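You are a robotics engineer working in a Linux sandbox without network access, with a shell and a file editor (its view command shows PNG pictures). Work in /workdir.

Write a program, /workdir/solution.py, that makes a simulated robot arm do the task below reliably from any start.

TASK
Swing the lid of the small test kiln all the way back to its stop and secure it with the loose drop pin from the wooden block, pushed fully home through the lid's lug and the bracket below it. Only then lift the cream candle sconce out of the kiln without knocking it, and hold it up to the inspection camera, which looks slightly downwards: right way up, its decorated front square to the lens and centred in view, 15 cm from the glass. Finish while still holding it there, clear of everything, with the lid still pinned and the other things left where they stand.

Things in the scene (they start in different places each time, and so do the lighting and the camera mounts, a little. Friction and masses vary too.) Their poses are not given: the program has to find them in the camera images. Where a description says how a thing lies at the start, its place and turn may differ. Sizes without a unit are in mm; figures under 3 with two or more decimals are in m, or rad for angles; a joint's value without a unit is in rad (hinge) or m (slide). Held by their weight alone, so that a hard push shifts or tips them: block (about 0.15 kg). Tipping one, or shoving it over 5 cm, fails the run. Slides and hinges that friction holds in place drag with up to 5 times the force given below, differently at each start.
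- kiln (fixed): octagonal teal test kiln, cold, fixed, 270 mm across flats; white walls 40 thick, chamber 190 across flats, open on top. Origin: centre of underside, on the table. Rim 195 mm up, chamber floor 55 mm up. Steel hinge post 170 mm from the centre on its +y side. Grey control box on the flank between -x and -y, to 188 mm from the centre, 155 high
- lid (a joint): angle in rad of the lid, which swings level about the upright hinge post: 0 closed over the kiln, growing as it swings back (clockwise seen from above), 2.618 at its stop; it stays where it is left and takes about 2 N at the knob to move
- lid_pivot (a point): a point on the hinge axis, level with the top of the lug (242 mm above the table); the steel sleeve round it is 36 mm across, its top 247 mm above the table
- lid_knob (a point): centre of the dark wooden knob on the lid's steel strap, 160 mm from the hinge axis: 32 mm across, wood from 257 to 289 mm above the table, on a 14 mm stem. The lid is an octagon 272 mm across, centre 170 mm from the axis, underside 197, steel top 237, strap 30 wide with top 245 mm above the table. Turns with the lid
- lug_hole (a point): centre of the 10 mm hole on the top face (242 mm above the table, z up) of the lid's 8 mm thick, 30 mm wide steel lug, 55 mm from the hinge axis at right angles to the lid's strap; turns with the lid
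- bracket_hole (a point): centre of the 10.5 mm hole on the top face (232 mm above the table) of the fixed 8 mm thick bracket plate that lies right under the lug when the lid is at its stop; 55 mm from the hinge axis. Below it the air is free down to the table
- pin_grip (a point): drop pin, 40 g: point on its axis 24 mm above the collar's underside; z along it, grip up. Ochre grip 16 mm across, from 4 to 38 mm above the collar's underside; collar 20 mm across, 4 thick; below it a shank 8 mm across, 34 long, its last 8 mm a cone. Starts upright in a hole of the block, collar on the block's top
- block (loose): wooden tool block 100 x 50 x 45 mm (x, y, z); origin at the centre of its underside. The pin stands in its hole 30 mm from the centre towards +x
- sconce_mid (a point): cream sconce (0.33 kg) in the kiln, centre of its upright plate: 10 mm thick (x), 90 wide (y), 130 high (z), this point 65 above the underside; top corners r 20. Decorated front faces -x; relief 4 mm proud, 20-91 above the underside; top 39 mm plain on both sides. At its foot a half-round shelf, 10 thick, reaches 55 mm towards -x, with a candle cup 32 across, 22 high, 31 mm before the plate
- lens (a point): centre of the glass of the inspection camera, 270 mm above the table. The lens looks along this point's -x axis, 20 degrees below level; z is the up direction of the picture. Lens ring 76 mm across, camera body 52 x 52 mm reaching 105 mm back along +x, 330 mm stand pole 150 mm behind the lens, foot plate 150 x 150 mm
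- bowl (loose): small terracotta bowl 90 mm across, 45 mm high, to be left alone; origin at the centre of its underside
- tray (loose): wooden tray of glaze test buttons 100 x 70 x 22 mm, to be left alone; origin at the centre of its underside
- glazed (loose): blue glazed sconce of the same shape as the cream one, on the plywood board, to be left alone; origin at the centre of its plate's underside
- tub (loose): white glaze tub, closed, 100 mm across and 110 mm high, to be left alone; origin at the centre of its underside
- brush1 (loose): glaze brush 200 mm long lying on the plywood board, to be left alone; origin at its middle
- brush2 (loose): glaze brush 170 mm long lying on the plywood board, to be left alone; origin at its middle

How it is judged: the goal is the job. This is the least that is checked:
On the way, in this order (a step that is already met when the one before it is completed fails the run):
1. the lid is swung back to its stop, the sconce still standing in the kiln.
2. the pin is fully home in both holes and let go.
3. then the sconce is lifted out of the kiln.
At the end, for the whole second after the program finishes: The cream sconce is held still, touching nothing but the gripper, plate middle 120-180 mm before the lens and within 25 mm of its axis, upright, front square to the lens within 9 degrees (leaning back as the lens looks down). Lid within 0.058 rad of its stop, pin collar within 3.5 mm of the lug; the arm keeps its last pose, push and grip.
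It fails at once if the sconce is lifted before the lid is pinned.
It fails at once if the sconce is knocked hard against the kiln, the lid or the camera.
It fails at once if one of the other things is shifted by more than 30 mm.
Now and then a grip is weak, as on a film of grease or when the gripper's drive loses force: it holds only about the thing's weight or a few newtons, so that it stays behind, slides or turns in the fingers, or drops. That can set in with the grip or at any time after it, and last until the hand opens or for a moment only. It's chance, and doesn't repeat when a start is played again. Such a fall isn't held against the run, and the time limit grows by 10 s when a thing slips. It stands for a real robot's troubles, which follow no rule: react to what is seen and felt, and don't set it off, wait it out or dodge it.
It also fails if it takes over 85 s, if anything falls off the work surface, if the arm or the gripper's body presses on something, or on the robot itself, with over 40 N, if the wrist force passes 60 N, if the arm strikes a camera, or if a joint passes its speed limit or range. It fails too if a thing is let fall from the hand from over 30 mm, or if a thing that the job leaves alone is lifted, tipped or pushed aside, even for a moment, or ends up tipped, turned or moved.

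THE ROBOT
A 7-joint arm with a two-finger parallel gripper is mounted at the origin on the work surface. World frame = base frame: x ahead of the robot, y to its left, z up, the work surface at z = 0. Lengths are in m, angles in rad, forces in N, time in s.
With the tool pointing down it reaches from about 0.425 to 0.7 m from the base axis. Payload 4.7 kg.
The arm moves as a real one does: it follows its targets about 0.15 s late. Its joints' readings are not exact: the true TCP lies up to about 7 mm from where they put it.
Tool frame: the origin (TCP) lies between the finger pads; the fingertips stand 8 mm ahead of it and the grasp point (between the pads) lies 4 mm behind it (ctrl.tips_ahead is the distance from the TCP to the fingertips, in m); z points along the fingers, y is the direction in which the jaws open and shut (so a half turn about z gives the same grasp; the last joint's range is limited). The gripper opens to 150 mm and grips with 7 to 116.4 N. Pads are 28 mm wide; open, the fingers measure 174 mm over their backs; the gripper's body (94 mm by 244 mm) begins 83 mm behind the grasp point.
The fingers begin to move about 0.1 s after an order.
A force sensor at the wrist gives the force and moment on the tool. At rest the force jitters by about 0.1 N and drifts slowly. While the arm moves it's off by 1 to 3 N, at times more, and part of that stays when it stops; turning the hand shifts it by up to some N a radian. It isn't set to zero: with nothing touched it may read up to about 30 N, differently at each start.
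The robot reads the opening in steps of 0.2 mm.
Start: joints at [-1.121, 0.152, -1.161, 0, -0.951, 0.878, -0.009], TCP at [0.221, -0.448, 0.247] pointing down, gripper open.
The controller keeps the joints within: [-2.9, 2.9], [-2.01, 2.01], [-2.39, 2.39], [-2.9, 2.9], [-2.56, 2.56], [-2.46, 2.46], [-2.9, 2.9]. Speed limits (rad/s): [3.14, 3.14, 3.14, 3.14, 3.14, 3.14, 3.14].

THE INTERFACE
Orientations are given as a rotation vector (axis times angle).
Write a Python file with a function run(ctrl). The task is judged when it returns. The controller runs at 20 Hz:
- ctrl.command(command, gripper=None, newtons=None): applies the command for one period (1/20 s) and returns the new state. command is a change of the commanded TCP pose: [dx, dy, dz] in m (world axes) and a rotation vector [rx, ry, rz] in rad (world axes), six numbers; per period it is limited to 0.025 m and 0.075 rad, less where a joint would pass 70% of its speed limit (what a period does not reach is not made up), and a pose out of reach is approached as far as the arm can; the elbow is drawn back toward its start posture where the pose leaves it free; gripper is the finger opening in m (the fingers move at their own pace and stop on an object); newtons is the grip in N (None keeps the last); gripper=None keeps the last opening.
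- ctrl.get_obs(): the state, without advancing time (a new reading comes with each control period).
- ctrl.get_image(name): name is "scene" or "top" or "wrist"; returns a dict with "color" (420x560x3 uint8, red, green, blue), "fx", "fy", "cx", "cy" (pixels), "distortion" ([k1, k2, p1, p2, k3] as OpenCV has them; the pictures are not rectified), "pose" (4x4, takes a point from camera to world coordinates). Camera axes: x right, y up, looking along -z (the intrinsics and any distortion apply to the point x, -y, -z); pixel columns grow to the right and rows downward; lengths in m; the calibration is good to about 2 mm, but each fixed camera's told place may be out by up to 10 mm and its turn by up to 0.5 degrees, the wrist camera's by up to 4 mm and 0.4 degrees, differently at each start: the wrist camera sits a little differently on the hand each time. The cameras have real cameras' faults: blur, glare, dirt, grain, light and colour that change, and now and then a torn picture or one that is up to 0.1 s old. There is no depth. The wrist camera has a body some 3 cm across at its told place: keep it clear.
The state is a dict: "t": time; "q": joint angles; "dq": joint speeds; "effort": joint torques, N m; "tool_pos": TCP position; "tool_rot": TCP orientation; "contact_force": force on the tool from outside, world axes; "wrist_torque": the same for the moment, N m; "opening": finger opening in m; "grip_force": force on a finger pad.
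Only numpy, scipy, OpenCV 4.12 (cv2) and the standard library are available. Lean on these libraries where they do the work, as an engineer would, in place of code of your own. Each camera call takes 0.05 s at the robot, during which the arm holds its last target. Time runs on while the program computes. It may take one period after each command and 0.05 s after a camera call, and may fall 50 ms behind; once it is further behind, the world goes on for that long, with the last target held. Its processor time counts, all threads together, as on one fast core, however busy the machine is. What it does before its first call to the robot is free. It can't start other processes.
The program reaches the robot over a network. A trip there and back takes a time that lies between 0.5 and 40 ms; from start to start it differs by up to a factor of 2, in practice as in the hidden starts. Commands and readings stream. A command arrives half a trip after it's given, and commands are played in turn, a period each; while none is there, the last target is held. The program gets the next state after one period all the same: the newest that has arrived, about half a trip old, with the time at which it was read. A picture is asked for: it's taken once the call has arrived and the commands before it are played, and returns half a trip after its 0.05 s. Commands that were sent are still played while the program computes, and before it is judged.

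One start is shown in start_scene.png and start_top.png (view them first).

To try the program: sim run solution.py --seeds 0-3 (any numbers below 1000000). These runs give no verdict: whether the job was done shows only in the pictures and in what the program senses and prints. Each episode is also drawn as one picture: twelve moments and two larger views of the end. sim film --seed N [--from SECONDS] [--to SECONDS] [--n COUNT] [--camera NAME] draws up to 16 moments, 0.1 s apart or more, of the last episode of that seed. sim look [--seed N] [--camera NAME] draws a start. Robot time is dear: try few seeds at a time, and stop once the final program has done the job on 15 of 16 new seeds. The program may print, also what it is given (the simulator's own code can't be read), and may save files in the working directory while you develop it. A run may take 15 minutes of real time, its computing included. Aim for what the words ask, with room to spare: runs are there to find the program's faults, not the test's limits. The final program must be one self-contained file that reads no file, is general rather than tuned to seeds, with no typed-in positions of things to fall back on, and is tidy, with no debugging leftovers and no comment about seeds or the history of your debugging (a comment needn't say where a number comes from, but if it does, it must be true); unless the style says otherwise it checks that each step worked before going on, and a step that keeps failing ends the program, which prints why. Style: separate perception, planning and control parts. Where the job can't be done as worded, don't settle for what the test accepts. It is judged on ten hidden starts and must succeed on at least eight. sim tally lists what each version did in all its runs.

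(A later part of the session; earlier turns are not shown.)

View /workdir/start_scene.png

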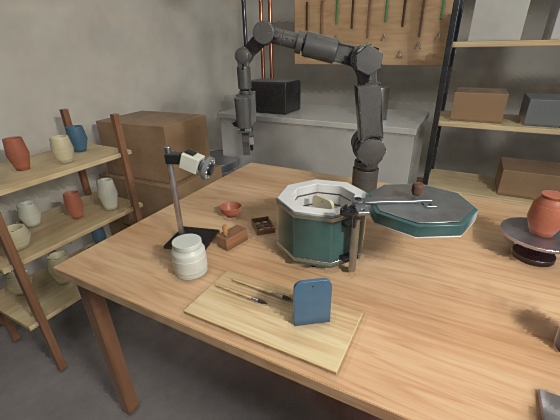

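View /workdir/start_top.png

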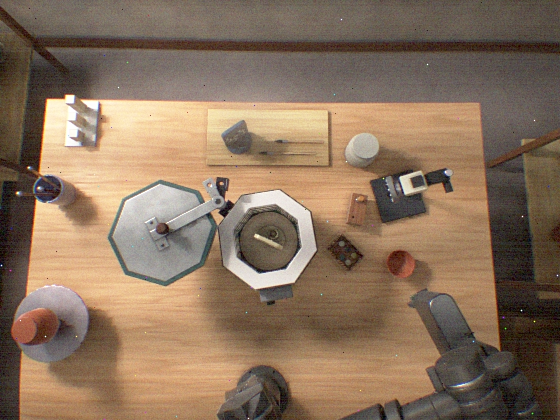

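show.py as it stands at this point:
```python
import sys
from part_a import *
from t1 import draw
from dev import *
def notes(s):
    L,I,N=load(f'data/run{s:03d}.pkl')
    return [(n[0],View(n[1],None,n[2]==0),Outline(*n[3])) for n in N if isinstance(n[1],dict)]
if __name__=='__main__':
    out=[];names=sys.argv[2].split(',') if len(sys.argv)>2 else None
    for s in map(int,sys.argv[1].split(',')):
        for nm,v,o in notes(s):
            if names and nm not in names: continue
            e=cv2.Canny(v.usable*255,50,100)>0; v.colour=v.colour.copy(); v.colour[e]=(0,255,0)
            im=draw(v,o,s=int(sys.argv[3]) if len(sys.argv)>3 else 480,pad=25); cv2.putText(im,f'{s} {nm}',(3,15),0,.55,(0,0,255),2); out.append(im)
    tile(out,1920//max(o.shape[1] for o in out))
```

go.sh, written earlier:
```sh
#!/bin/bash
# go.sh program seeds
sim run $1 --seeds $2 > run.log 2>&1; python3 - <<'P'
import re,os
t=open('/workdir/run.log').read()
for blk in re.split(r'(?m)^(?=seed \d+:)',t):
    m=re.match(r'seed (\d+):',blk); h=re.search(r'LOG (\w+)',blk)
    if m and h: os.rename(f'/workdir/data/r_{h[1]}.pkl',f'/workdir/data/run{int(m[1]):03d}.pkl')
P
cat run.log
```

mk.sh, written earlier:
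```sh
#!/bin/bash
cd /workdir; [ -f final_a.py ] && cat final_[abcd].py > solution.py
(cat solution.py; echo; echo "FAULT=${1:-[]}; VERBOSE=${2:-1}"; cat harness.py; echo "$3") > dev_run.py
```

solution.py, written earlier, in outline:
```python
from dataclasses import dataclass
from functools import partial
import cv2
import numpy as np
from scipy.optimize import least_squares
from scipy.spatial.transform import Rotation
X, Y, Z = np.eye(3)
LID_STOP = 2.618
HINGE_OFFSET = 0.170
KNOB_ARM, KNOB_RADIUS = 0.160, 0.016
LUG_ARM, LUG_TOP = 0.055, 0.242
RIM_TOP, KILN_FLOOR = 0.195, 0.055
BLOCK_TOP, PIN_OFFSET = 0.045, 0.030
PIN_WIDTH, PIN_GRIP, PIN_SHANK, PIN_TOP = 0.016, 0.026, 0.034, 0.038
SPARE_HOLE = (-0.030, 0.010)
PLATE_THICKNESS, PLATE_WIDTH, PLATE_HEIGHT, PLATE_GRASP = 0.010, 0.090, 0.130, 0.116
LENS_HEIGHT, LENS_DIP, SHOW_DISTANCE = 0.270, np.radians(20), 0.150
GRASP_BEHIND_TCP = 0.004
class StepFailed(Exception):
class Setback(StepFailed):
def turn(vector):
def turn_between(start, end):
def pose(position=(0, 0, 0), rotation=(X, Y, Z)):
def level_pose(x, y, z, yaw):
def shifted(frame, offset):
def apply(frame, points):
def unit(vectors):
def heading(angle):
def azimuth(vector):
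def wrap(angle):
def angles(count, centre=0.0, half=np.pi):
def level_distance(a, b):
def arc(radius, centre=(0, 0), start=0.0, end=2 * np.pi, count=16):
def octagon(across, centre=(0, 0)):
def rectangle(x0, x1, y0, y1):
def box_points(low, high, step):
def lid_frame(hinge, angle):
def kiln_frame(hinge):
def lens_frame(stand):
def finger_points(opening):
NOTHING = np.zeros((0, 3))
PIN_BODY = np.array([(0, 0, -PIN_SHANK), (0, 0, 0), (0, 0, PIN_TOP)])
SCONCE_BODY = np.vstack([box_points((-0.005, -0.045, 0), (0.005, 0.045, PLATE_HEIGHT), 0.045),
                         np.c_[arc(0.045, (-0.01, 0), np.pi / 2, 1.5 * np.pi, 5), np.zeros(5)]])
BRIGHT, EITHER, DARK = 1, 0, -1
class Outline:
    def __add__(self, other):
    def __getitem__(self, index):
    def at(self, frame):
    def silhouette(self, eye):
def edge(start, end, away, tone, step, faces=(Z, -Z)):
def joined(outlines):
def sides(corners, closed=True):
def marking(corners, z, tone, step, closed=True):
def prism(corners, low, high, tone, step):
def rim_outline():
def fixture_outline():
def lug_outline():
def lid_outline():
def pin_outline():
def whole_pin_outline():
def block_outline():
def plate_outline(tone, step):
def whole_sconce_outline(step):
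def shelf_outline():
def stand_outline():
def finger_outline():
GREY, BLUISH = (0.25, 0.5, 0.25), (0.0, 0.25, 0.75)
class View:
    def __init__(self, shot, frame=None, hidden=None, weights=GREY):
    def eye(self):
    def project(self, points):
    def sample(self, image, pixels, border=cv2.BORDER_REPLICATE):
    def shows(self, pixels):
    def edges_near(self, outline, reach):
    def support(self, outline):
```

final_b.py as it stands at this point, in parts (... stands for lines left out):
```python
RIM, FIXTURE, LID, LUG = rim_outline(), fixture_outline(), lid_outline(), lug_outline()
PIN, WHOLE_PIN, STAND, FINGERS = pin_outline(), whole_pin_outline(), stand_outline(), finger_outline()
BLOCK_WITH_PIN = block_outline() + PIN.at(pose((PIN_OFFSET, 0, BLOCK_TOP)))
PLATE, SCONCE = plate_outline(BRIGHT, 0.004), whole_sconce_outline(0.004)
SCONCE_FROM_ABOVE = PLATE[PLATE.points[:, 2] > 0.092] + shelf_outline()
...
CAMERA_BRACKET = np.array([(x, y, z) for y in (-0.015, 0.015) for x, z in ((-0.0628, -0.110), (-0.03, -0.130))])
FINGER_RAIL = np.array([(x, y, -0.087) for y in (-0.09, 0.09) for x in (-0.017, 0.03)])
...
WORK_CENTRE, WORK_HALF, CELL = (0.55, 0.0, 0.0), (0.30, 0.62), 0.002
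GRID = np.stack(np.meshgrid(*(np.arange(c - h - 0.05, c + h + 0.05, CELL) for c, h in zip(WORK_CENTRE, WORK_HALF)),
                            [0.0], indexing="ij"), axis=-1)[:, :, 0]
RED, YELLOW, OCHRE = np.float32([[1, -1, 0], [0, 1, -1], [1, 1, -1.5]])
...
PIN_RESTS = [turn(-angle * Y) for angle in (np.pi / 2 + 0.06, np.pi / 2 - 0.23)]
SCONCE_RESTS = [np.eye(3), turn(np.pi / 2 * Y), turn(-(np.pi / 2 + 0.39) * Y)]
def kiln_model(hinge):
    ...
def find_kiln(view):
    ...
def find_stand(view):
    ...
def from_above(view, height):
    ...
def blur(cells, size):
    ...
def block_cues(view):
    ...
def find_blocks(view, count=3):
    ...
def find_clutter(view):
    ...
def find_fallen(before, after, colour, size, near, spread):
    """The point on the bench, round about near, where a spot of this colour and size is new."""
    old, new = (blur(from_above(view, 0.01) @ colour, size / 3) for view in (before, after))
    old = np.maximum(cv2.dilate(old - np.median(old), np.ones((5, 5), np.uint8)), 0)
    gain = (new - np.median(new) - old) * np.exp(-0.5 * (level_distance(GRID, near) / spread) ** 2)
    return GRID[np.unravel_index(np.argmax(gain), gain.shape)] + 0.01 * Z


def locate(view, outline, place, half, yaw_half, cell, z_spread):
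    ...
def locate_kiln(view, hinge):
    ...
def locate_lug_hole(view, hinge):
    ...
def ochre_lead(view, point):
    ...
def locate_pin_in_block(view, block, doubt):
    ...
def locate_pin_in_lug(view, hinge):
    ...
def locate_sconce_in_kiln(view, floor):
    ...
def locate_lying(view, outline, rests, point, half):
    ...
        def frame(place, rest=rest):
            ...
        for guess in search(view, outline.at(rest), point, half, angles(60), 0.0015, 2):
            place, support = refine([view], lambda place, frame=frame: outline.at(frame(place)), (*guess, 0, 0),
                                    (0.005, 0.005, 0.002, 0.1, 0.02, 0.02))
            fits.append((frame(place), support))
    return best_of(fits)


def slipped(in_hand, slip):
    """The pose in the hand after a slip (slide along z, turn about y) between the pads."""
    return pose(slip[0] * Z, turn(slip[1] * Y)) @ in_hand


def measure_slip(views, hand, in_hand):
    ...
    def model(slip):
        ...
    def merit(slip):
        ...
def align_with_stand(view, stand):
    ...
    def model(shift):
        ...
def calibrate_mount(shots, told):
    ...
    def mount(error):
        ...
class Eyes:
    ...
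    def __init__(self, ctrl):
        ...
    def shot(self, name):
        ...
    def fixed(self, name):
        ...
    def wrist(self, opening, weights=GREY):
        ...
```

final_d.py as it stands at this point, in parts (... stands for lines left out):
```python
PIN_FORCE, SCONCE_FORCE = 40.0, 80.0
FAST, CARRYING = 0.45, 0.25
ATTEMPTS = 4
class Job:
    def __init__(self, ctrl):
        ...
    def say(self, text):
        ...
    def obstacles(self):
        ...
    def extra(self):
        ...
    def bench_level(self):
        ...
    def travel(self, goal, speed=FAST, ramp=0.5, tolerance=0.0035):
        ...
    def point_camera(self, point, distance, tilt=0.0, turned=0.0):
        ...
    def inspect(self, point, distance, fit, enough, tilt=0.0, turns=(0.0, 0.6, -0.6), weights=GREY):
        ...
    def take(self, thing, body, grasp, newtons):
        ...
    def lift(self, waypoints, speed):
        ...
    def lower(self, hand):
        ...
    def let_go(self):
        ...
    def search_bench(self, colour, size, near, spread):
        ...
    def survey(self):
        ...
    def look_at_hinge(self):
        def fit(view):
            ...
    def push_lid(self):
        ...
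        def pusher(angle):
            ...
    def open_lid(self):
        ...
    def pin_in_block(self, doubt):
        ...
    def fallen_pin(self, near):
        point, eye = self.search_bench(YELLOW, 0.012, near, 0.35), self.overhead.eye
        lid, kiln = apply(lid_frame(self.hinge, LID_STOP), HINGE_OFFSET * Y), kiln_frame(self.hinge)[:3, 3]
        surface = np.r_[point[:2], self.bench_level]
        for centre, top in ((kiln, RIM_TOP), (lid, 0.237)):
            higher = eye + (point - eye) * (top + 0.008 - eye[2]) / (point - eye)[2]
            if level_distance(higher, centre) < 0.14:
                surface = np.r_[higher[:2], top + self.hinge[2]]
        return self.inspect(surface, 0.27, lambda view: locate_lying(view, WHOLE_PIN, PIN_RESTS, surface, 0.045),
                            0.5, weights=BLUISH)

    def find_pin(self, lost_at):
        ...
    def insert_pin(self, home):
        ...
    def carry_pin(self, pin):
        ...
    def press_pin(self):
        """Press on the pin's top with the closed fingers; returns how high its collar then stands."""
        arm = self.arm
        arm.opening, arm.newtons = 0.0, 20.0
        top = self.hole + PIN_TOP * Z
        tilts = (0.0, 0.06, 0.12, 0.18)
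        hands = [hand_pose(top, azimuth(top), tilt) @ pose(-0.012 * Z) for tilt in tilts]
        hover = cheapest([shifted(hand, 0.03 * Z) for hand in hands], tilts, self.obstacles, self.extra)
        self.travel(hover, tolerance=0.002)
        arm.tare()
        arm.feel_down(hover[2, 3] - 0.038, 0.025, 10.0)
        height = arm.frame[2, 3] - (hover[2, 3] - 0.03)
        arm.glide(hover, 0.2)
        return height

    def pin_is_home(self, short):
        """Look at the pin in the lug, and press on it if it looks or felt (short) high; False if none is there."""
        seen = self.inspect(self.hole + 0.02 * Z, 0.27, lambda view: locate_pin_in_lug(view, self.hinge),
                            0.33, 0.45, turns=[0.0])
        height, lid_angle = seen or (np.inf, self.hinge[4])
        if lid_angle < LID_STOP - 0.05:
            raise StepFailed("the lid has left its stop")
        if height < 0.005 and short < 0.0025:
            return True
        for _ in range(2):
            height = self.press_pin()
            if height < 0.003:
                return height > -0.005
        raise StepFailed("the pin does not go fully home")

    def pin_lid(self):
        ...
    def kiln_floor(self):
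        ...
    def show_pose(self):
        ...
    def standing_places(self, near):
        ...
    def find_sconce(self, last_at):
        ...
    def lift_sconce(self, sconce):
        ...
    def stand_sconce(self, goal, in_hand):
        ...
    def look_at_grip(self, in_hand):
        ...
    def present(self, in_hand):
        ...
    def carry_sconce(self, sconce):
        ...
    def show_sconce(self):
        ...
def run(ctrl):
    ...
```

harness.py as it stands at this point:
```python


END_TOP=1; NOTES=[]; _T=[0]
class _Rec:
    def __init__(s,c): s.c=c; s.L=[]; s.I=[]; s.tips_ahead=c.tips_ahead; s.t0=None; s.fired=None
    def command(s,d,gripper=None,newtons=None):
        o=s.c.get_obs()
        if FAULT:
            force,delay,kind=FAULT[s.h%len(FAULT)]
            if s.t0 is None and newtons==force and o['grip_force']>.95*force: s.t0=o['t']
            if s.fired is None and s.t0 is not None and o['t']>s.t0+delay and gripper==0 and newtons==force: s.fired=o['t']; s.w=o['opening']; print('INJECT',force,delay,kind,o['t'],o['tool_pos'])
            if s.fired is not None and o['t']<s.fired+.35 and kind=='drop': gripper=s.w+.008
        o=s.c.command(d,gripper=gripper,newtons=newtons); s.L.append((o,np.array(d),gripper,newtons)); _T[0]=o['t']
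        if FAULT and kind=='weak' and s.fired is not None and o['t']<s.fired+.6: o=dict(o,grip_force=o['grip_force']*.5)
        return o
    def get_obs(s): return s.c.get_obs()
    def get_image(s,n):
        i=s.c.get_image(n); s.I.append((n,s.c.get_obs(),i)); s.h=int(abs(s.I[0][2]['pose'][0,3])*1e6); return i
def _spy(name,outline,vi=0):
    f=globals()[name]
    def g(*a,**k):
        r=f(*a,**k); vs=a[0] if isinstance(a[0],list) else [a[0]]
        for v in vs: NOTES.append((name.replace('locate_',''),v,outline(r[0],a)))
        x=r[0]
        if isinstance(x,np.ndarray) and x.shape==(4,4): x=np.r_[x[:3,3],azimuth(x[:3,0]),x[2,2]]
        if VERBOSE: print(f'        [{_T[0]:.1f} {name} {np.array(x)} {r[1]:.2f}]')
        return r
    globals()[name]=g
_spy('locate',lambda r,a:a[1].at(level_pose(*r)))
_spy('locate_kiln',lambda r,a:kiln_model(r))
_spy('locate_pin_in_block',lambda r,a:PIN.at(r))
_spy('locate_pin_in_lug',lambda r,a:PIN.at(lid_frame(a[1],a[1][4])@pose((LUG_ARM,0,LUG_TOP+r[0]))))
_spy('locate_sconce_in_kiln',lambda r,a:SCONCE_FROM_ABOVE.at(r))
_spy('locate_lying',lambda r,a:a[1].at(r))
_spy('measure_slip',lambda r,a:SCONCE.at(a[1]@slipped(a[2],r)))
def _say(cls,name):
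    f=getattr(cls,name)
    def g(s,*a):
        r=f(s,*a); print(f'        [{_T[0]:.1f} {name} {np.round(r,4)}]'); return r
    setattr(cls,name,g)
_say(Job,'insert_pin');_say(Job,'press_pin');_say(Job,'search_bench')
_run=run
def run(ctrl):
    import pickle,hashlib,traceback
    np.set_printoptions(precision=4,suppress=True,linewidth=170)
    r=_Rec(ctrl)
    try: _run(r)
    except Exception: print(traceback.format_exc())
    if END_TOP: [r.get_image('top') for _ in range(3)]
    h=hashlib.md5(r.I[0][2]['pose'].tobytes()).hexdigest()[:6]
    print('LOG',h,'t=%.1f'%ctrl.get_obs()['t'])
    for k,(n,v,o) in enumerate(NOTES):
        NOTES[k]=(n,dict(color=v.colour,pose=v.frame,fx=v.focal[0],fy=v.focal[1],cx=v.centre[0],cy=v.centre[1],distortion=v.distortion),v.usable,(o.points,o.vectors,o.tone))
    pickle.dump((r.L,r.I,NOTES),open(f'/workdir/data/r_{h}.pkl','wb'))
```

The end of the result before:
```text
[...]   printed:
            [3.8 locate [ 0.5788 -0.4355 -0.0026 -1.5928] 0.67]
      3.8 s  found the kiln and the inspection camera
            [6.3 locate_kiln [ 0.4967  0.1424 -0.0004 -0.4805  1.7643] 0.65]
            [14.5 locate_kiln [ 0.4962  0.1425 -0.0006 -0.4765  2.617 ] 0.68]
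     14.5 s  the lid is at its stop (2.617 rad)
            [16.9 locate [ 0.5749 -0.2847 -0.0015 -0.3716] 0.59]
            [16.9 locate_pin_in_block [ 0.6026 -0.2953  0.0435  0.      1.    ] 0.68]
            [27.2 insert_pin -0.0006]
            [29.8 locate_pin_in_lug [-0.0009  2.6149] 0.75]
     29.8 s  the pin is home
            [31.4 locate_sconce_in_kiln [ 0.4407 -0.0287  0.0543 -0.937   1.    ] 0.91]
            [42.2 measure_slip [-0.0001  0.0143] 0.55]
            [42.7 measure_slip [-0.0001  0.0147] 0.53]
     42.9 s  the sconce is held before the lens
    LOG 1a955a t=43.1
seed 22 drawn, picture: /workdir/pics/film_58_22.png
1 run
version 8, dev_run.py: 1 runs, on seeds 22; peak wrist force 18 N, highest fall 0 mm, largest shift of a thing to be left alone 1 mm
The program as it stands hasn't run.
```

```bash
cd /workdir && cat dev.py; cat > moved.py <<'E'
import sys,cv2,numpy as np
from dev import load,tile
out=[]
for s in map(int,sys.argv[1].split(',')):
    L,I,N=load(f'data/run{s:03d}.pkl'); T=[i['color'].astype(np.float32) for n,o,i in I if n=='top']
    a,b=[cv2.GaussianBlur(np.log(np.median(x,0)+15),(0,0),.8) for x in (T[:3],T[-3:])]
    d=a-b; d-=cv2.GaussianBlur(d,(0,0),8)
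    out+= [cv2.resize(np.uint8(np.median(T[-3:],0))[...,::-1],None,fx=1.7,fy=1.7),cv2.resize(np.uint8(np.clip(128+d*500,0,255)),None,fx=1.7,fy=1.7)]
tile(out,2)
E
python3 moved.py 22
```

View /workdir/m.png

```text
import numpy as np, cv2, pickle
np.set_printoptions(precision=4,suppress=True,linewidth=170)
def proj(im,P):
    T=im['pose']; c=(np.asarray(P,float)-T[:3,3])@T[:3,:3]
    x=c[...,0]/-c[...,2]; y=c[...,1]/c[...,2]
    k1,k2,p1,p2,k3=im['distortion']; r=x*x+y*y; f=1+r*(k1+r*(k2+r*k3))
    return np.stack([im['fx']*(x*f+2*p1*x*y+p2*(r+2*x*x))+im['cx'], im['fy']*(y*f+p1*(r+2*y*y)+2*p2*x*y)+im['cy']],-1)
def ortho(im,cx,cy,z,half,res,grid=0.05):
    n=int(half/res); a=np.arange(-n,n+1)*res
    X,Y=np.meshgrid(cx-a,cy-a,indexing='ij')
    uv=proj(im,np.stack([X,Y,X*0+z],-1)).astype(np.float32)
    o=cv2.remap(im['color'][...,::-1].copy(),uv[...,0],uv[...,1],cv2.INTER_CUBIC)
    if grid:
      for x in np.arange(np.ceil((cx-half)/grid),(cx+half)/grid)*grid:
        r=int(round(n+(cx-x)/res)); cv2.putText(o,f'{x:.2f}',(0,r),0,.4,(0,0,255))
        for y in np.arange(np.ceil((cy-half)/grid),(cy+half)/grid)*grid:
            c=int(round(n+(cy-y)/res)); cv2.circle(o,(c,r),1,(0,0,255),-1); cv2.putText(o,f'{y:.2f}',(c,10),0,.4,(0,0,255))
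    return o
def load(f): return pickle.load(open(f,'rb'))
def tile(ims,n,f='m.png'):
    h=max(i.shape[0] for i in ims); w=max(i.shape[1] for i in ims)
    ims=[cv2.copyMakeBorder(i,0,h-i.shape[0],0,w-i.shape[1],0) for i in ims]
    while len(ims)%n: ims.append(ims[0]*0)
    cv2.imwrite(f,np.vstack([np.hstack(ims[i:i+n]) for i in range(0,len(ims),n)]))
```

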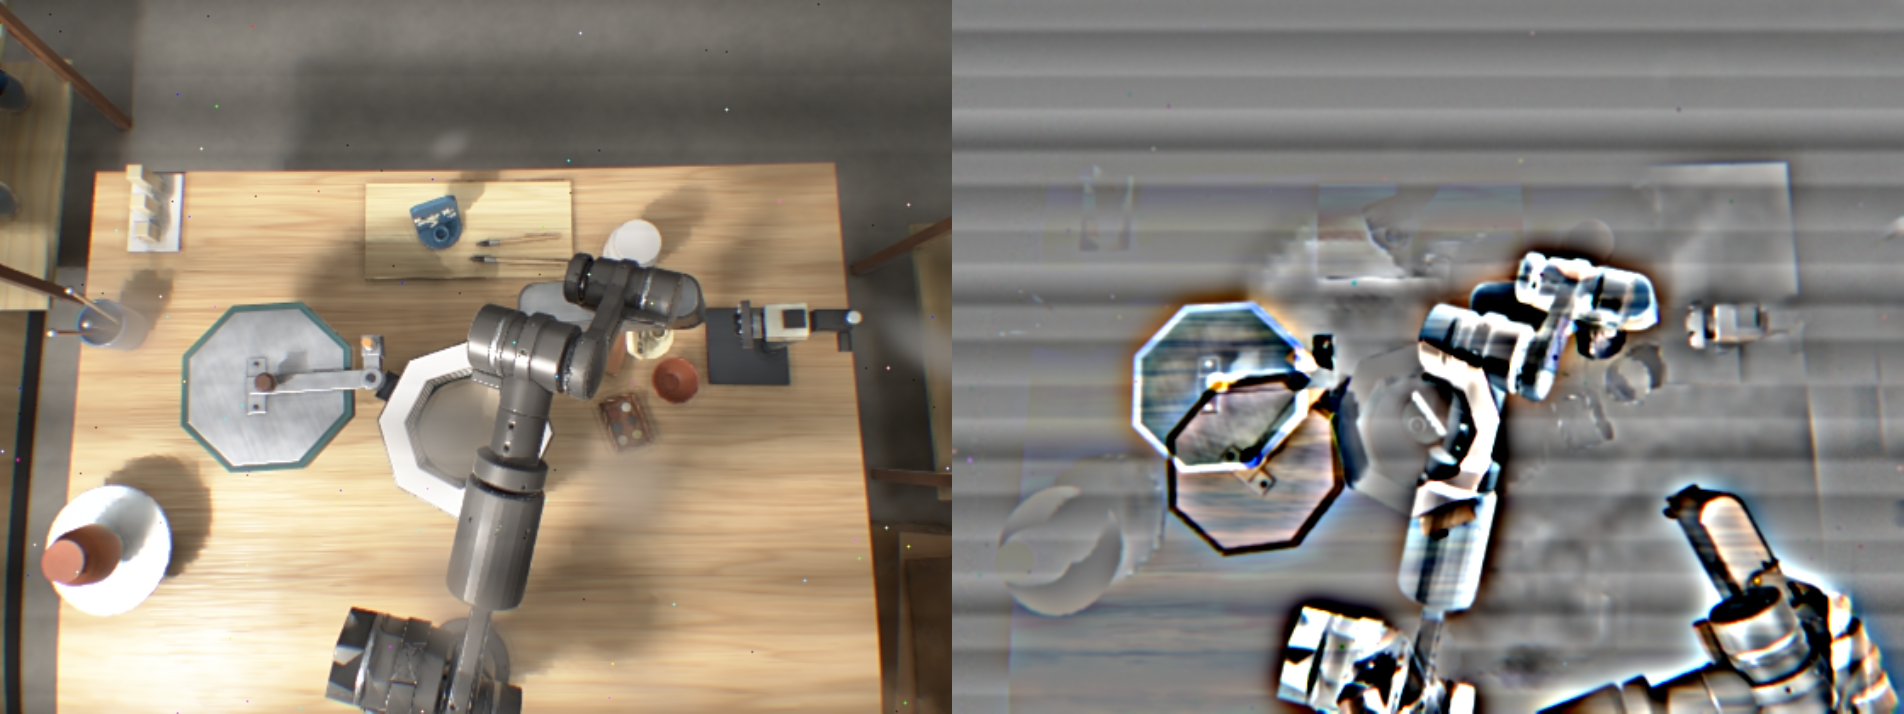

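```bash
cd /workdir && ./mk.sh "[(40.0,0.4,'weak')]" 0; ./go.sh dev_run.py 4; ./mk.sh "[(80.0,1.2,'weak')]" 0; ./go.sh dev_run.py 12
```

```text
seed 4: ran (56.99 s, 1.6 s of it while the program computed)
  peaks (forces smoothed over 0.04 s; joint_speed as a share of its limit): {'wrist_N': 17.44, 'joint_speed': 0.49}
  printed:
      3.5 s  found the kiln and the inspection camera
     13.3 s  the lid is at its stop (2.623 rad)
    INJECT 40.0 0.4 weak 21.225 [ 0.5148 -0.2902  0.0649]
     22.0 s  pin: the grip weakened or the thing caught while lifting
            [40.9 insert_pin -0.0006]
     44.6 s  the pin is home
     55.4 s  the sconce is held before the lens
    LOG 340a81 t=55.6
seed 4 drawn, picture: /workdir/pics/film_59_4.png
1 run
seed 12: ran (53.48 s, 1.38 s of it while the program computed)
  peaks (forces smoothed over 0.04 s; joint_speed as a share of its limit): {'wrist_N': 24.17, 'joint_speed': 0.46}
  printed:
      3.6 s  found the kiln and the inspection camera
     13.2 s  the lid is at its stop (2.614 rad)
            [26.7 insert_pin -0.0023]
     30.3 s  the pin is home
    INJECT 80.0 1.2 weak 36.425 [0.4974 0.0778 0.2453]
     39.4 s  sconce: the grip weakened or the thing caught while lifting
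     52.0 s  the sconce is held before the lens
    LOG 5c0cdb t=52.2
seed 12 drawn, picture: /workdir/pics/film_60_12.png
1 run
```

```bash
cd /workdir && ./mk.sh "[(40.0,2.3,'drop')]" 1; ./go.sh dev_run.py 10; ./mk.sh "[(80.0,4.2,'drop')]" 1; ./go.sh dev_run.py 16
```

```text
seed 10: ran (38.0 s, 1.48 s of it while the program computed)
  peaks (forces smoothed over 0.04 s; joint_speed as a share of its limit): {'wrist_N': 17.76, 'joint_speed': 0.68}
  printed:
            [3.9 locate [ 0.5438 -0.4686 -0.0018 -1.5295] 0.62]
      3.9 s  found the kiln and the inspection camera
            [6.7 locate_kiln [ 0.5451  0.2075 -0.0018 -0.6208  1.9728] 0.65]
            [14.1 locate_kiln [ 0.5446  0.2076 -0.0019 -0.6174  2.6187] 0.66]
     14.1 s  the lid is at its stop (2.619 rad)
            [16.1 locate [ 0.5953 -0.1178 -0.0018 -0.5818] 0.48]
            [16.1 locate_pin_in_block [ 0.6204 -0.1342  0.0432  0.      1.    ] 0.64]
    INJECT 40.0 2.3 drop 21.6083 [ 0.6199 -0.1002  0.2033]
     22.3 s  pin: it slipped out of the fingers
            [25.1 locate_pin_in_lug [-0.001   2.6229] 0.21]
            [28.9 press_pin -0.0056]
            [31.6 search_bench [0.524 0.282 0.01 ]]
            [34.7 locate_lying [0.545  0.3047 0.0074 2.2806 0.2274] 0.44]
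            [36.2 locate_lying [ 0.5726  0.2475  0.0078 -0.8463  0.2264] 0.62]
     36.2 s  stopped: there is no reachable and clear grasp
    LOG 396057 t=36.7
seed 10 drawn, picture: /workdir/pics/film_61_10.png
1 run
seed 16: ran (47.76 s, 1.75 s of it while the program computed)
  peaks (forces smoothed over 0.04 s; joint_speed as a share of its limit): {'wrist_N': 17.25, 'joint_speed': 0.48}
  printed:
            [3.7 locate [ 0.607  -0.3892  0.0001 -1.78  ] 0.52]
      3.7 s  found the kiln and the inspection camera
            [6.0 locate_kiln [ 0.6139  0.0972 -0.0012 -0.5635  1.7694] 0.66]
            [14.1 locate_kiln [ 0.6139  0.0966 -0.0022 -0.5641  2.614 ] 0.67]
     14.1 s  the lid is at its stop (2.614 rad)
            [16.0 locate [ 0.6338 -0.2547 -0.0011  0.2069] 0.54]
            [16.0 locate_pin_in_block [ 0.6631 -0.2485  0.0439  0.      1.    ] 0.69]
            [27.4 insert_pin 0.0006]
            [30.2 locate_pin_in_lug [-0.0005  2.6159] 0.77]
     30.2 s  the pin is home
            [31.8 locate_sconce_in_kiln [ 0.4964 -0.0189  0.0527  2.1234  1.    ] 0.90]
    INJECT 80.0 4.2 drop 39.05 [ 0.6404 -0.2381  0.2626]
     40.0 s  sconce: it slipped out of the fingers
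            [43.3 search_bench [ 0.642 -0.374  0.01 ]]
            [45.7 locate_lying [ 0.615  -0.3647  0.0546 -0.994  -0.354 ] 0.78]
     45.7 s  stopped: there is no reachable and clear grasp
    LOG 042c54 t=46.4
seed 16 drawn, picture: /workdir/pics/film_62_16.png
1 run
```

View /workdir/pics/film_61_10.png

```bash
cd /workdir && python3 show.py 10,16 lying 600
```

View /workdir/m.png

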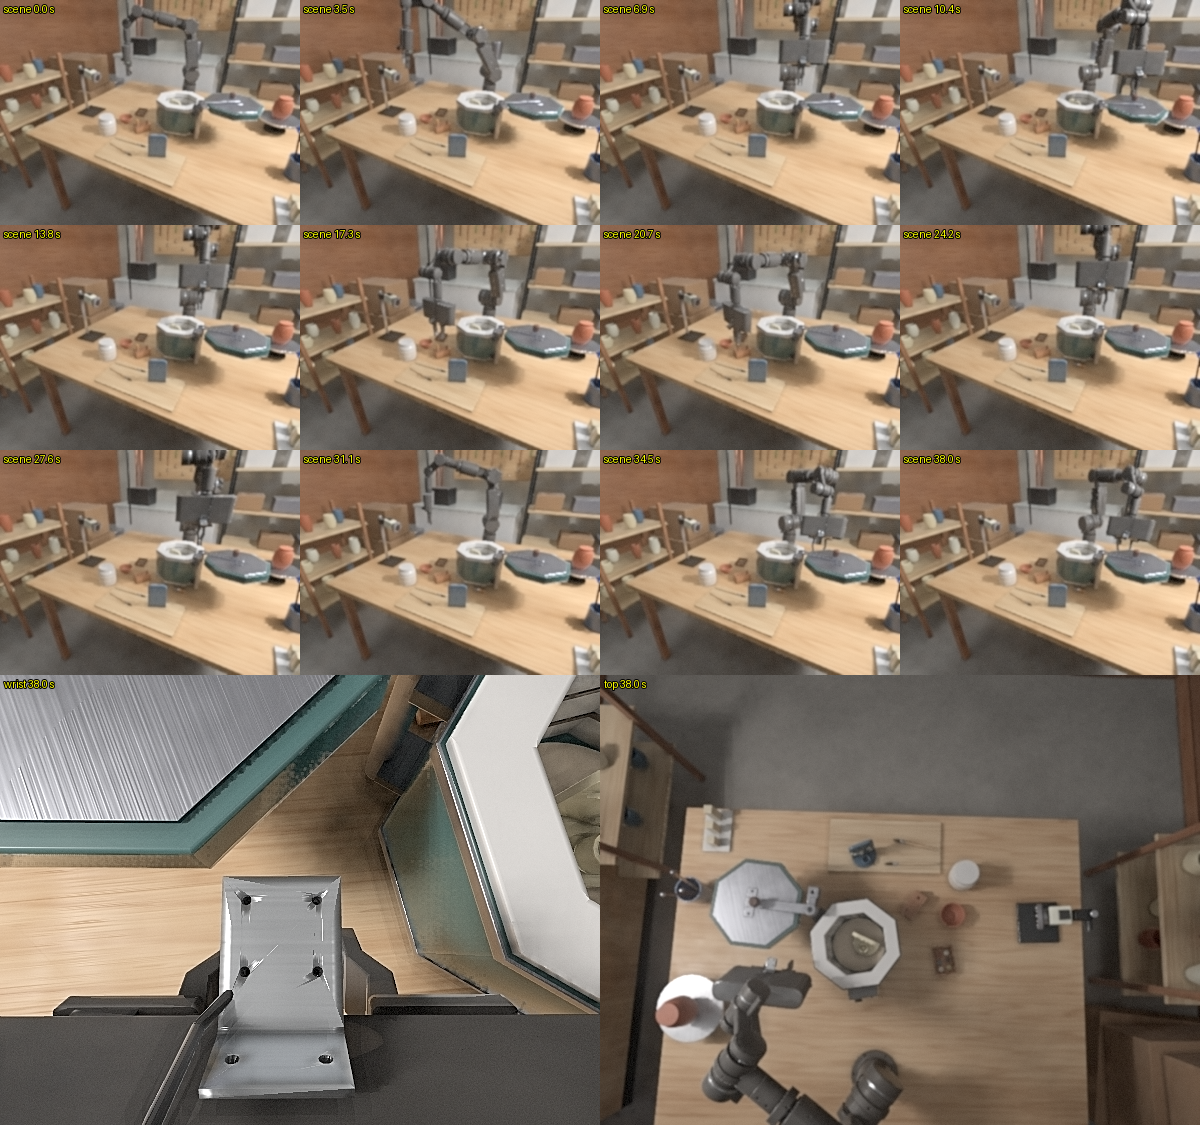

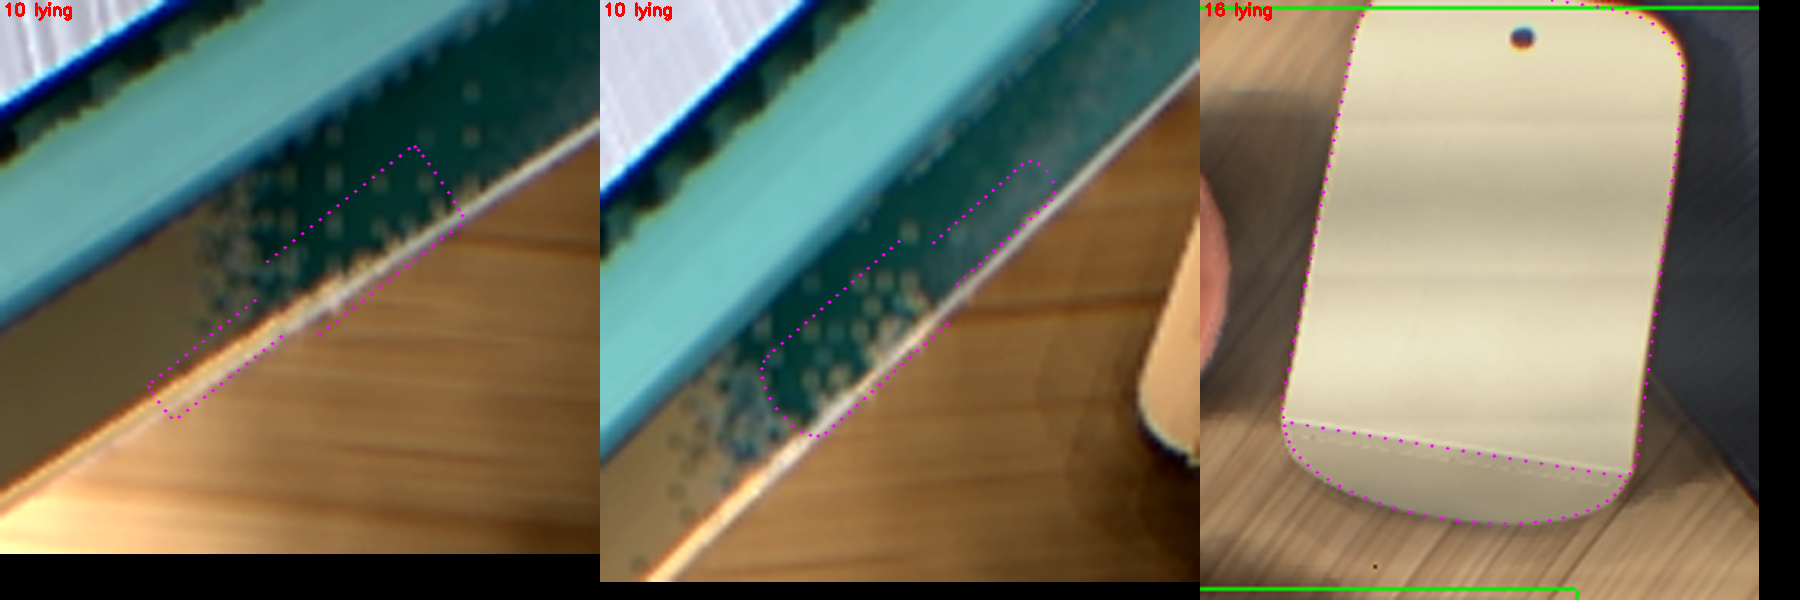

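```bash
cd /workdir && cat events.py; python3 events.py $(seq 0 23); cat trace.py; python3 - <<'E'
from solution import *
from dev import *
out=[]
for s in (10,16):
    L,I,N=load(f'data/run{s:03d}.pkl'); T=[i for n,o,i in I if n=='top']
    out+=[ortho(T[1],.6,-.1,.01,.45,.001,.1),ortho(T[4],.6,-.1,.01,.45,.001,.1)]
tile(out,2)
E
```

View /workdir/m.png

```text
from dev import *
import sys
for s in map(int,sys.argv[1:]):
    L,I,N=load(f'data/run{s:03d}.pkl'); ev=[]
    for a,l in zip(L,L[1:]):
        if l[2]==0 and l[3] and l[3]>30 and a[0]['grip_force']-l[0]['grip_force']>1.5: ev.append((round(l[0]['t'],2),round(a[0]['grip_force']),round(l[0]['grip_force']),round(l[0]['opening']*1e3,1)))
    if ev: print(s,ev[:8])
0 [(36.62, 70, 52, 9.8), (36.67, 52, 21, 9.8)]
2 [(37.9, 70, 39, 9.8), (37.95, 39, 13, 10.0), (38.0, 13, 11, 10.0), (38.45, 11, 0, 6.7)]
5 [(36.58, 70, 40, 9.8), (36.63, 40, 31, 9.8)]
8 [(40.85, 80, 67, 9.8), (40.9, 67, 65, 9.8)]
15 [(33.83, 80, 49, 9.8)]
19 [(35.1, 80, 45, 9.8), (35.15, 45, 40, 9.8)]
21 [(33.69, 80, 60, 9.8)]
import sys
from dev import *
np.set_printoptions(precision=2)
L,I,N=load(f'data/run{int(sys.argv[1]):03d}.pkl');a,b=map(float,sys.argv[2:4]);st=int(sys.argv[4]) if len(sys.argv)>4 else 1
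L=[l for l in L if a<=l[0]['t']<=b];F0=L[0][0]['contact_force'];T0=L[0][0]['wrist_torque']
for o,d,g,n in L[::st]: print('%.2f'%o['t'],o['tool_pos']*1e3,d[:3]*1e3,'F',o['contact_force']-F0,'T',(o['wrist_torque']-T0)*100,'op %.1f gf %.1f'%(o['opening']*1e3,o['grip_force']))
```

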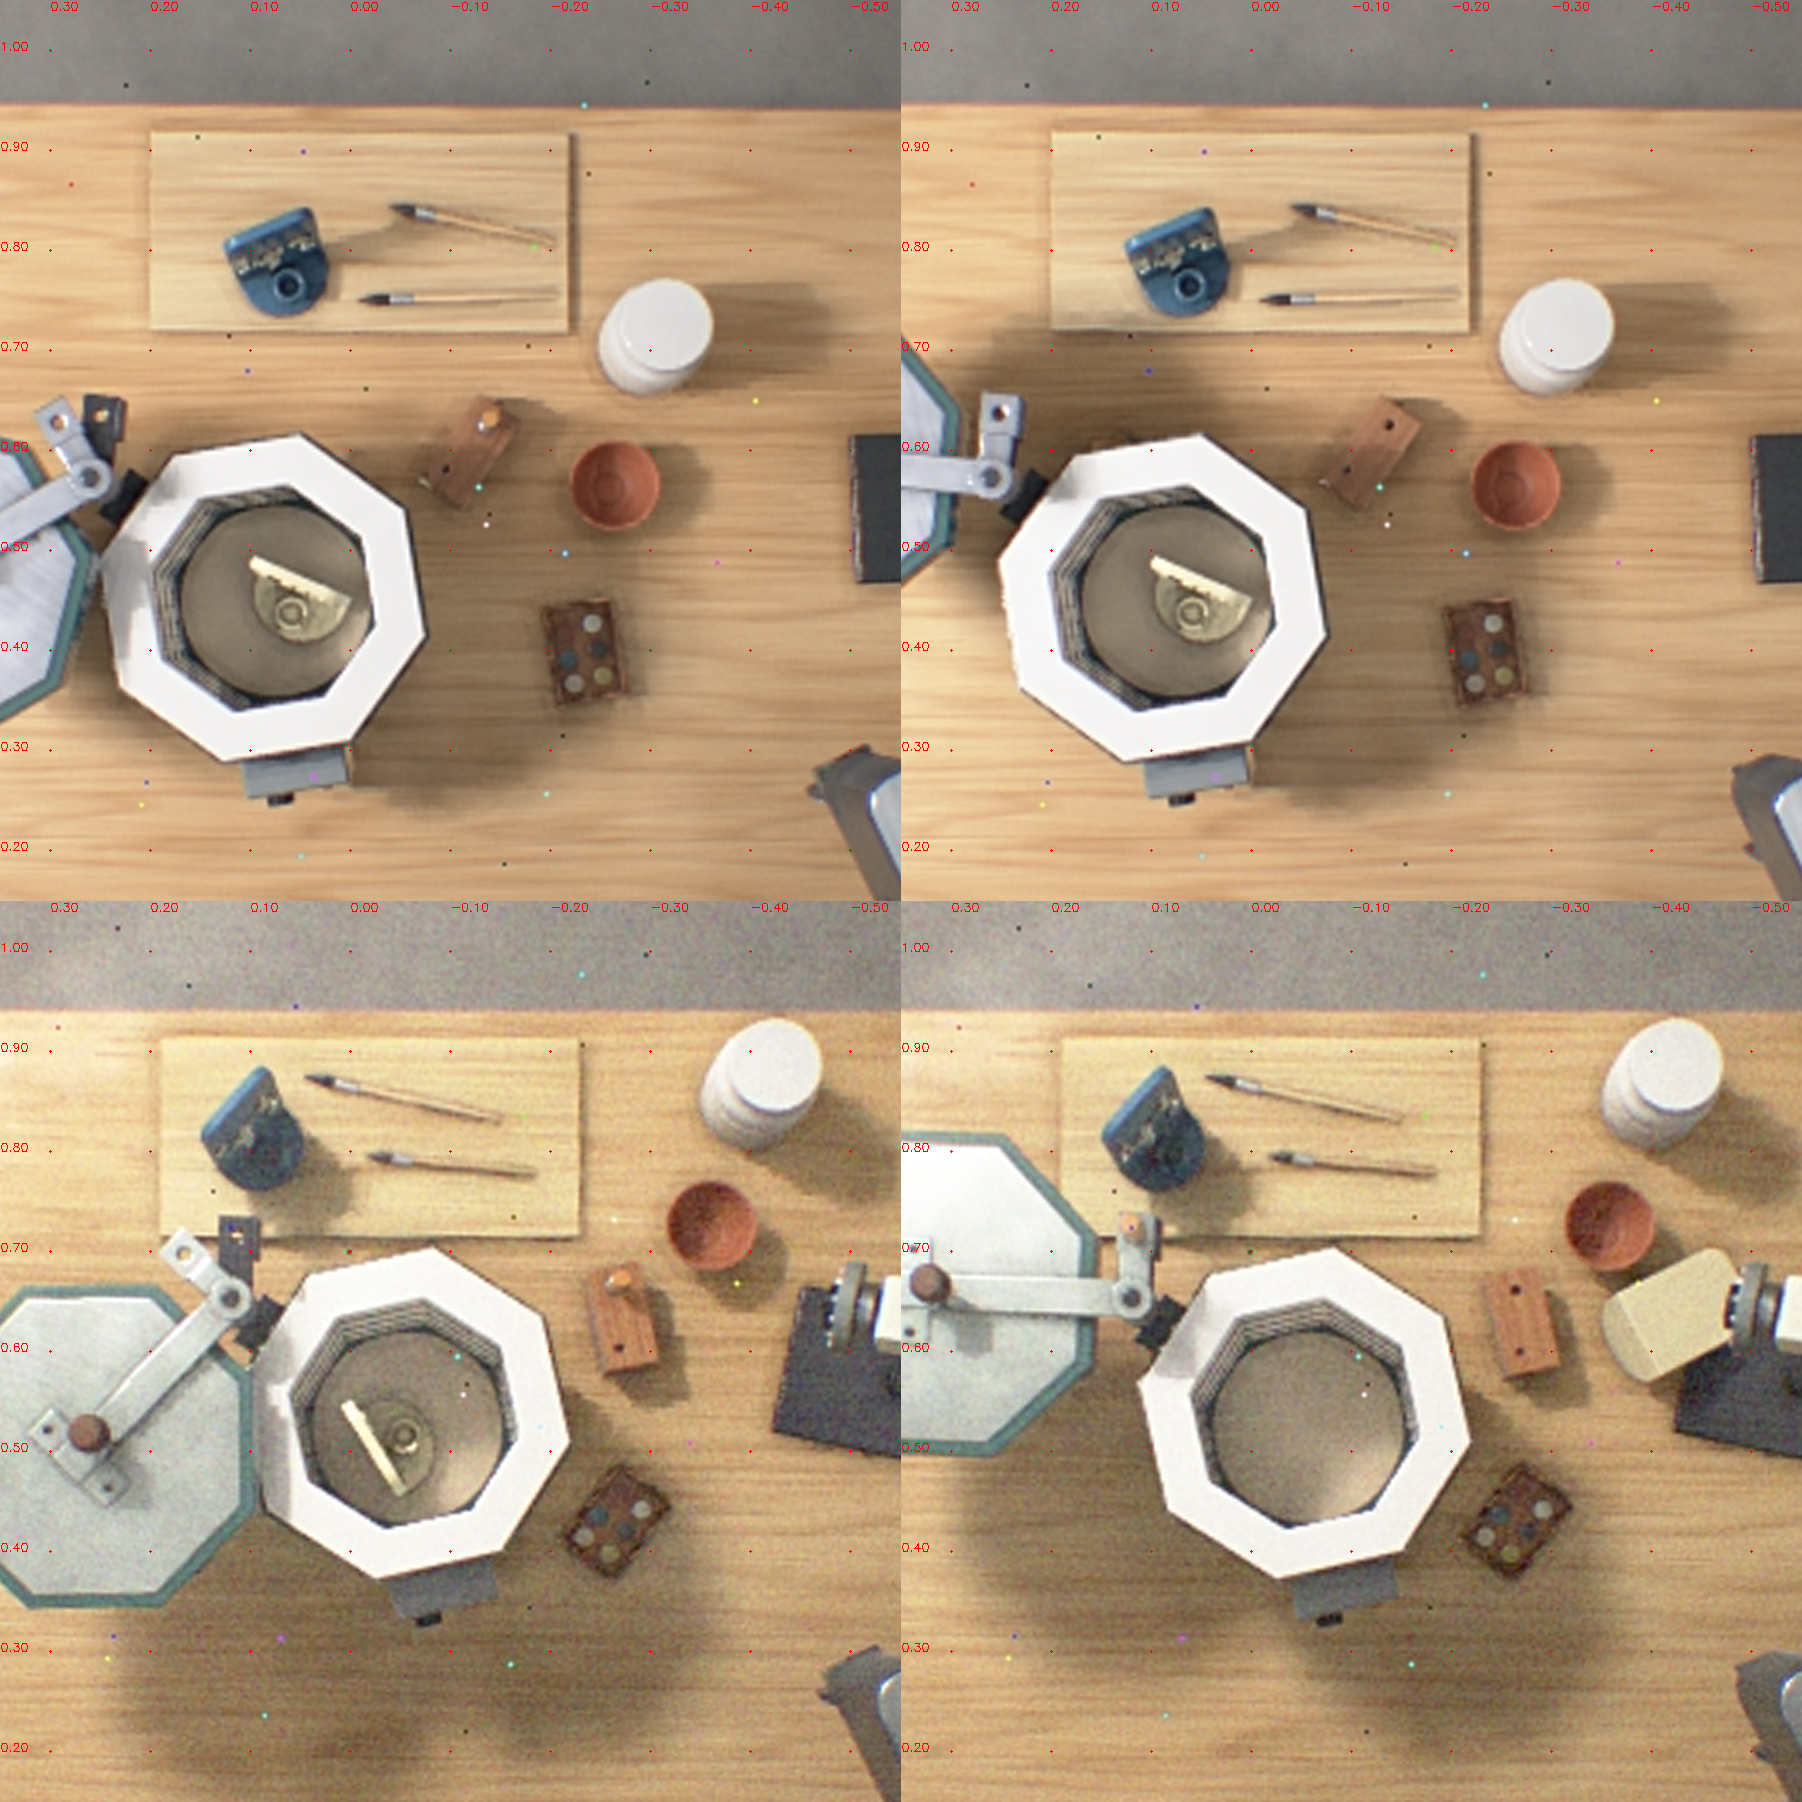

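```bash
cd /workdir && python3 - <<'E'
b=open('final_b.py').read(); d=open('final_d.py').read()
def rep(s,a,c):
    assert s.count(a)==1,a
    return s.replace(a,c)
b=rep(b,'''    old, new = (blur(from_above(view, 0.01) @ colour, size / 3) for view in (before, after))
    old = np.maximum(cv2.dilate(old - np.median(old), np.ones((5, 5), np.uint8)), 0)
    gain = (new - np.median(new) - old) * np.exp(-0.5 * (level_distance(GRID, near) / spread) ** 2)
''','''    old, new = (blur(from_above(view, 0.01) @ colour, size / 3) for view in (before, after))
    old, new = (np.maximum(cells - np.median(cells), 0) for cells in (old, new))
    around = cv2.morphologyEx(new, cv2.MORPH_OPEN, np.ones((round(3 * size / CELL),) * 2, np.uint8))
    known = np.maximum(cv2.dilate(old, np.ones((5, 5), np.uint8)), around)
    gain = (new - known) * np.exp(-0.5 * (level_distance(GRID, near) / spread) ** 2)
''')
b=rep(b,'''def slipped(in_hand''','''def locate_lying_pin(view, point):
    """The pose of the pin lying near point; no support unless its grip is ochre."""
    pin, support = locate_lying(view, WHOLE_PIN, PIN_RESTS, point, 0.045)
    return pin, support * (ochre_lead(view, apply(pin, 0.021 * Z)) > 0.05)


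def slipped(in_hand''')
d=rep(d,'''        return self.inspect(surface, 0.27, lambda view: locate_lying(view, WHOLE_PIN, PIN_RESTS, surface, 0.045),
                            0.5, weights=BLUISH)''','''        return self.inspect(surface, 0.27, partial(locate_lying_pin, point=surface), 0.5, weights=BLUISH)''')
d=rep(d,'''"""Press on the pin's top with the closed fingers; returns how high its collar then stands."""''','''"""Press on the pin with the closed fingers; returns how high its collar then stands, None if it is gone."""''')
d=rep(d,'''        arm.feel_down(hover[2, 3] - 0.038, 0.025, 10.0)
        height = arm.frame[2, 3] - (hover[2, 3] - 0.03)
''','''        touched = arm.feel_down(hover[2, 3] - 0.042, 0.025, 10.0)
        height = arm.frame[2, 3] - (hover[2, 3] - 0.03) if touched else None
''')
d=rep(d,'''            if height < 0.003:
                return height > -0.005''','''            if height is None or height < 0.003:
                return height is not None''')
open('final_b.py','w').write(b); open('final_d.py','w').write(d)
h=open('harness.py').read()
h=rep(h,"{np.round(r,4)}]","{r}]")
open('harness.py','w').write(h)
E
./mk.sh; python3 - <<'E'
from solution import *
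from dev import *
for s,c,z,n,sp in ((10,YELLOW,.012,(.62,.1),.35),(16,-RED,.04,(.63,-.26),.15)):
    L,I,N=load(f'data/run{s:03d}.pkl'); T=[i for n,o,i in I if n=='top']
    med=lambda T:View(dict(T[0],color=np.uint8(np.median([t['color'] for t in T],0))))
    print(find_fallen(med(T[:3]),med(T[3:6]),c,z,n,sp))
E
./mk.sh "[(40.0,1.5,'drop')]" 1; ./go.sh dev_run.py 21; ./mk.sh "[(80.0,0.8,'drop')]" 1 "_ph=Job.pin_is_home; Job.pin_is_home=lambda s,short:_ph(s,0.004)"; ./go.sh dev_run.py 0
```

```text
[0.52 0.28 0.01]
[ 0.636 -0.388  0.01 ]
seed 21: ran (52.25 s, 1.78 s of it while the program computed)
  peaks (forces smoothed over 0.04 s; joint_speed as a share of its limit): {'wrist_N': 22.03, 'joint_speed': 0.52}
  printed:
            [3.7 locate [ 0.5104 -0.4401 -0.002  -1.2761] 0.55]
      3.7 s  found the kiln and the inspection camera
            [6.5 locate_kiln [ 0.6255  0.218  -0.0002 -0.6336  2.2755] 0.68]
            [13.5 locate_kiln [ 0.6254  0.2178 -0.0005 -0.633   2.6194] 0.66]
     13.5 s  the lid is at its stop (2.619 rad)
            [16.2 locate [ 0.2815 -0.3478 -0.0012 -0.722 ] 0.55]
            [16.2 locate_pin_in_block [ 0.3041 -0.3674  0.0438  0.      1.    ] 0.62]
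    INJECT 40.0 1.5 drop 20.4667 [ 0.3056 -0.3689  0.1122]
     21.1 s  pin: it slipped out of the fingers
            [23.4 locate [ 0.2812 -0.3468 -0.0012 -0.7243] 0.56]
            [23.4 locate_pin_in_block [ 0.3039 -0.3663  0.0438  0.      1.    ] 0.63]
            [34.2 insert_pin -0.002407642355067463]
            [36.9 locate_pin_in_lug [0.001  2.6246] 0.65]
     36.9 s  the pin is home
            [38.5 locate_sconce_in_kiln [0.5298 0.0954 0.0548 0.0178 1.    ] 0.85]
            [48.2 measure_slip [-0.0029  0.0188] 0.58]
            [48.7 measure_slip [-0.0078  0.0022] 0.60]
     48.7 s  the sconce has slid -8 mm and turned 0 degrees
            [50.1 measure_slip [-0.0078  0.0098] 0.59]
            [50.6 measure_slip [-0.0081  0.0102] 0.59]
     50.8 s  the sconce is held before the lens
    LOG 16cd44 t=50.9
seed 21 drawn, picture: /workdir/pics/film_63_21.png
1 run
seed 0: ran (54.56 s, 1.52 s of it while the program computed)
  peaks (forces smoothed over 0.04 s; joint_speed as a share of its limit): {'wrist_N': 23.76, 'joint_speed': 0.48}
  printed:
            [3.7 locate [ 0.5462 -0.4179 -0.0015 -1.3603] 0.61]
      3.7 s  found the kiln and the inspection camera
            [6.3 locate_kiln [ 0.6201  0.2317 -0.002  -0.6593  2.0393] 0.63]
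            [13.8 locate_kiln [ 0.6197  0.2313 -0.0021 -0.657   2.6154] 0.63]
     13.8 s  the lid is at its stop (2.615 rad)
            [16.4 locate [ 0.3305 -0.3618 -0.0015  0.0314] 0.69]
            [16.4 locate_pin_in_block [ 0.3604 -0.3607  0.0435  0.      1.    ] 0.69]
            [27.3 insert_pin -0.0008251330420395164]
            [30.1 locate_pin_in_lug [0.0004 2.6193] 0.66]
            [35.1 press_pin -0.0022948590225134735]
     35.1 s  the pin is home
            [36.7 locate_sconce_in_kiln [ 0.5214  0.0806  0.053  -1.3229  1.    ] 0.89]
    INJECT 80.0 0.8 drop 40.3333 [0.5195 0.0816 0.1908]
     40.9 s  sconce: it slipped out of the fingers
            [43.1 locate_sconce_in_kiln [ 0.4958  0.0722  0.0529 -1.4114  1.    ] 0.92]
            [52.4 measure_slip [-0.0036  0.0025] 0.52]
            [52.9 measure_slip [-0.0039  0.0011] 0.53]
     53.1 s  the sconce is held before the lens
    LOG 66821f t=53.3
seed 0 drawn, picture: /workdir/pics/film_64_0.png
1 run
```

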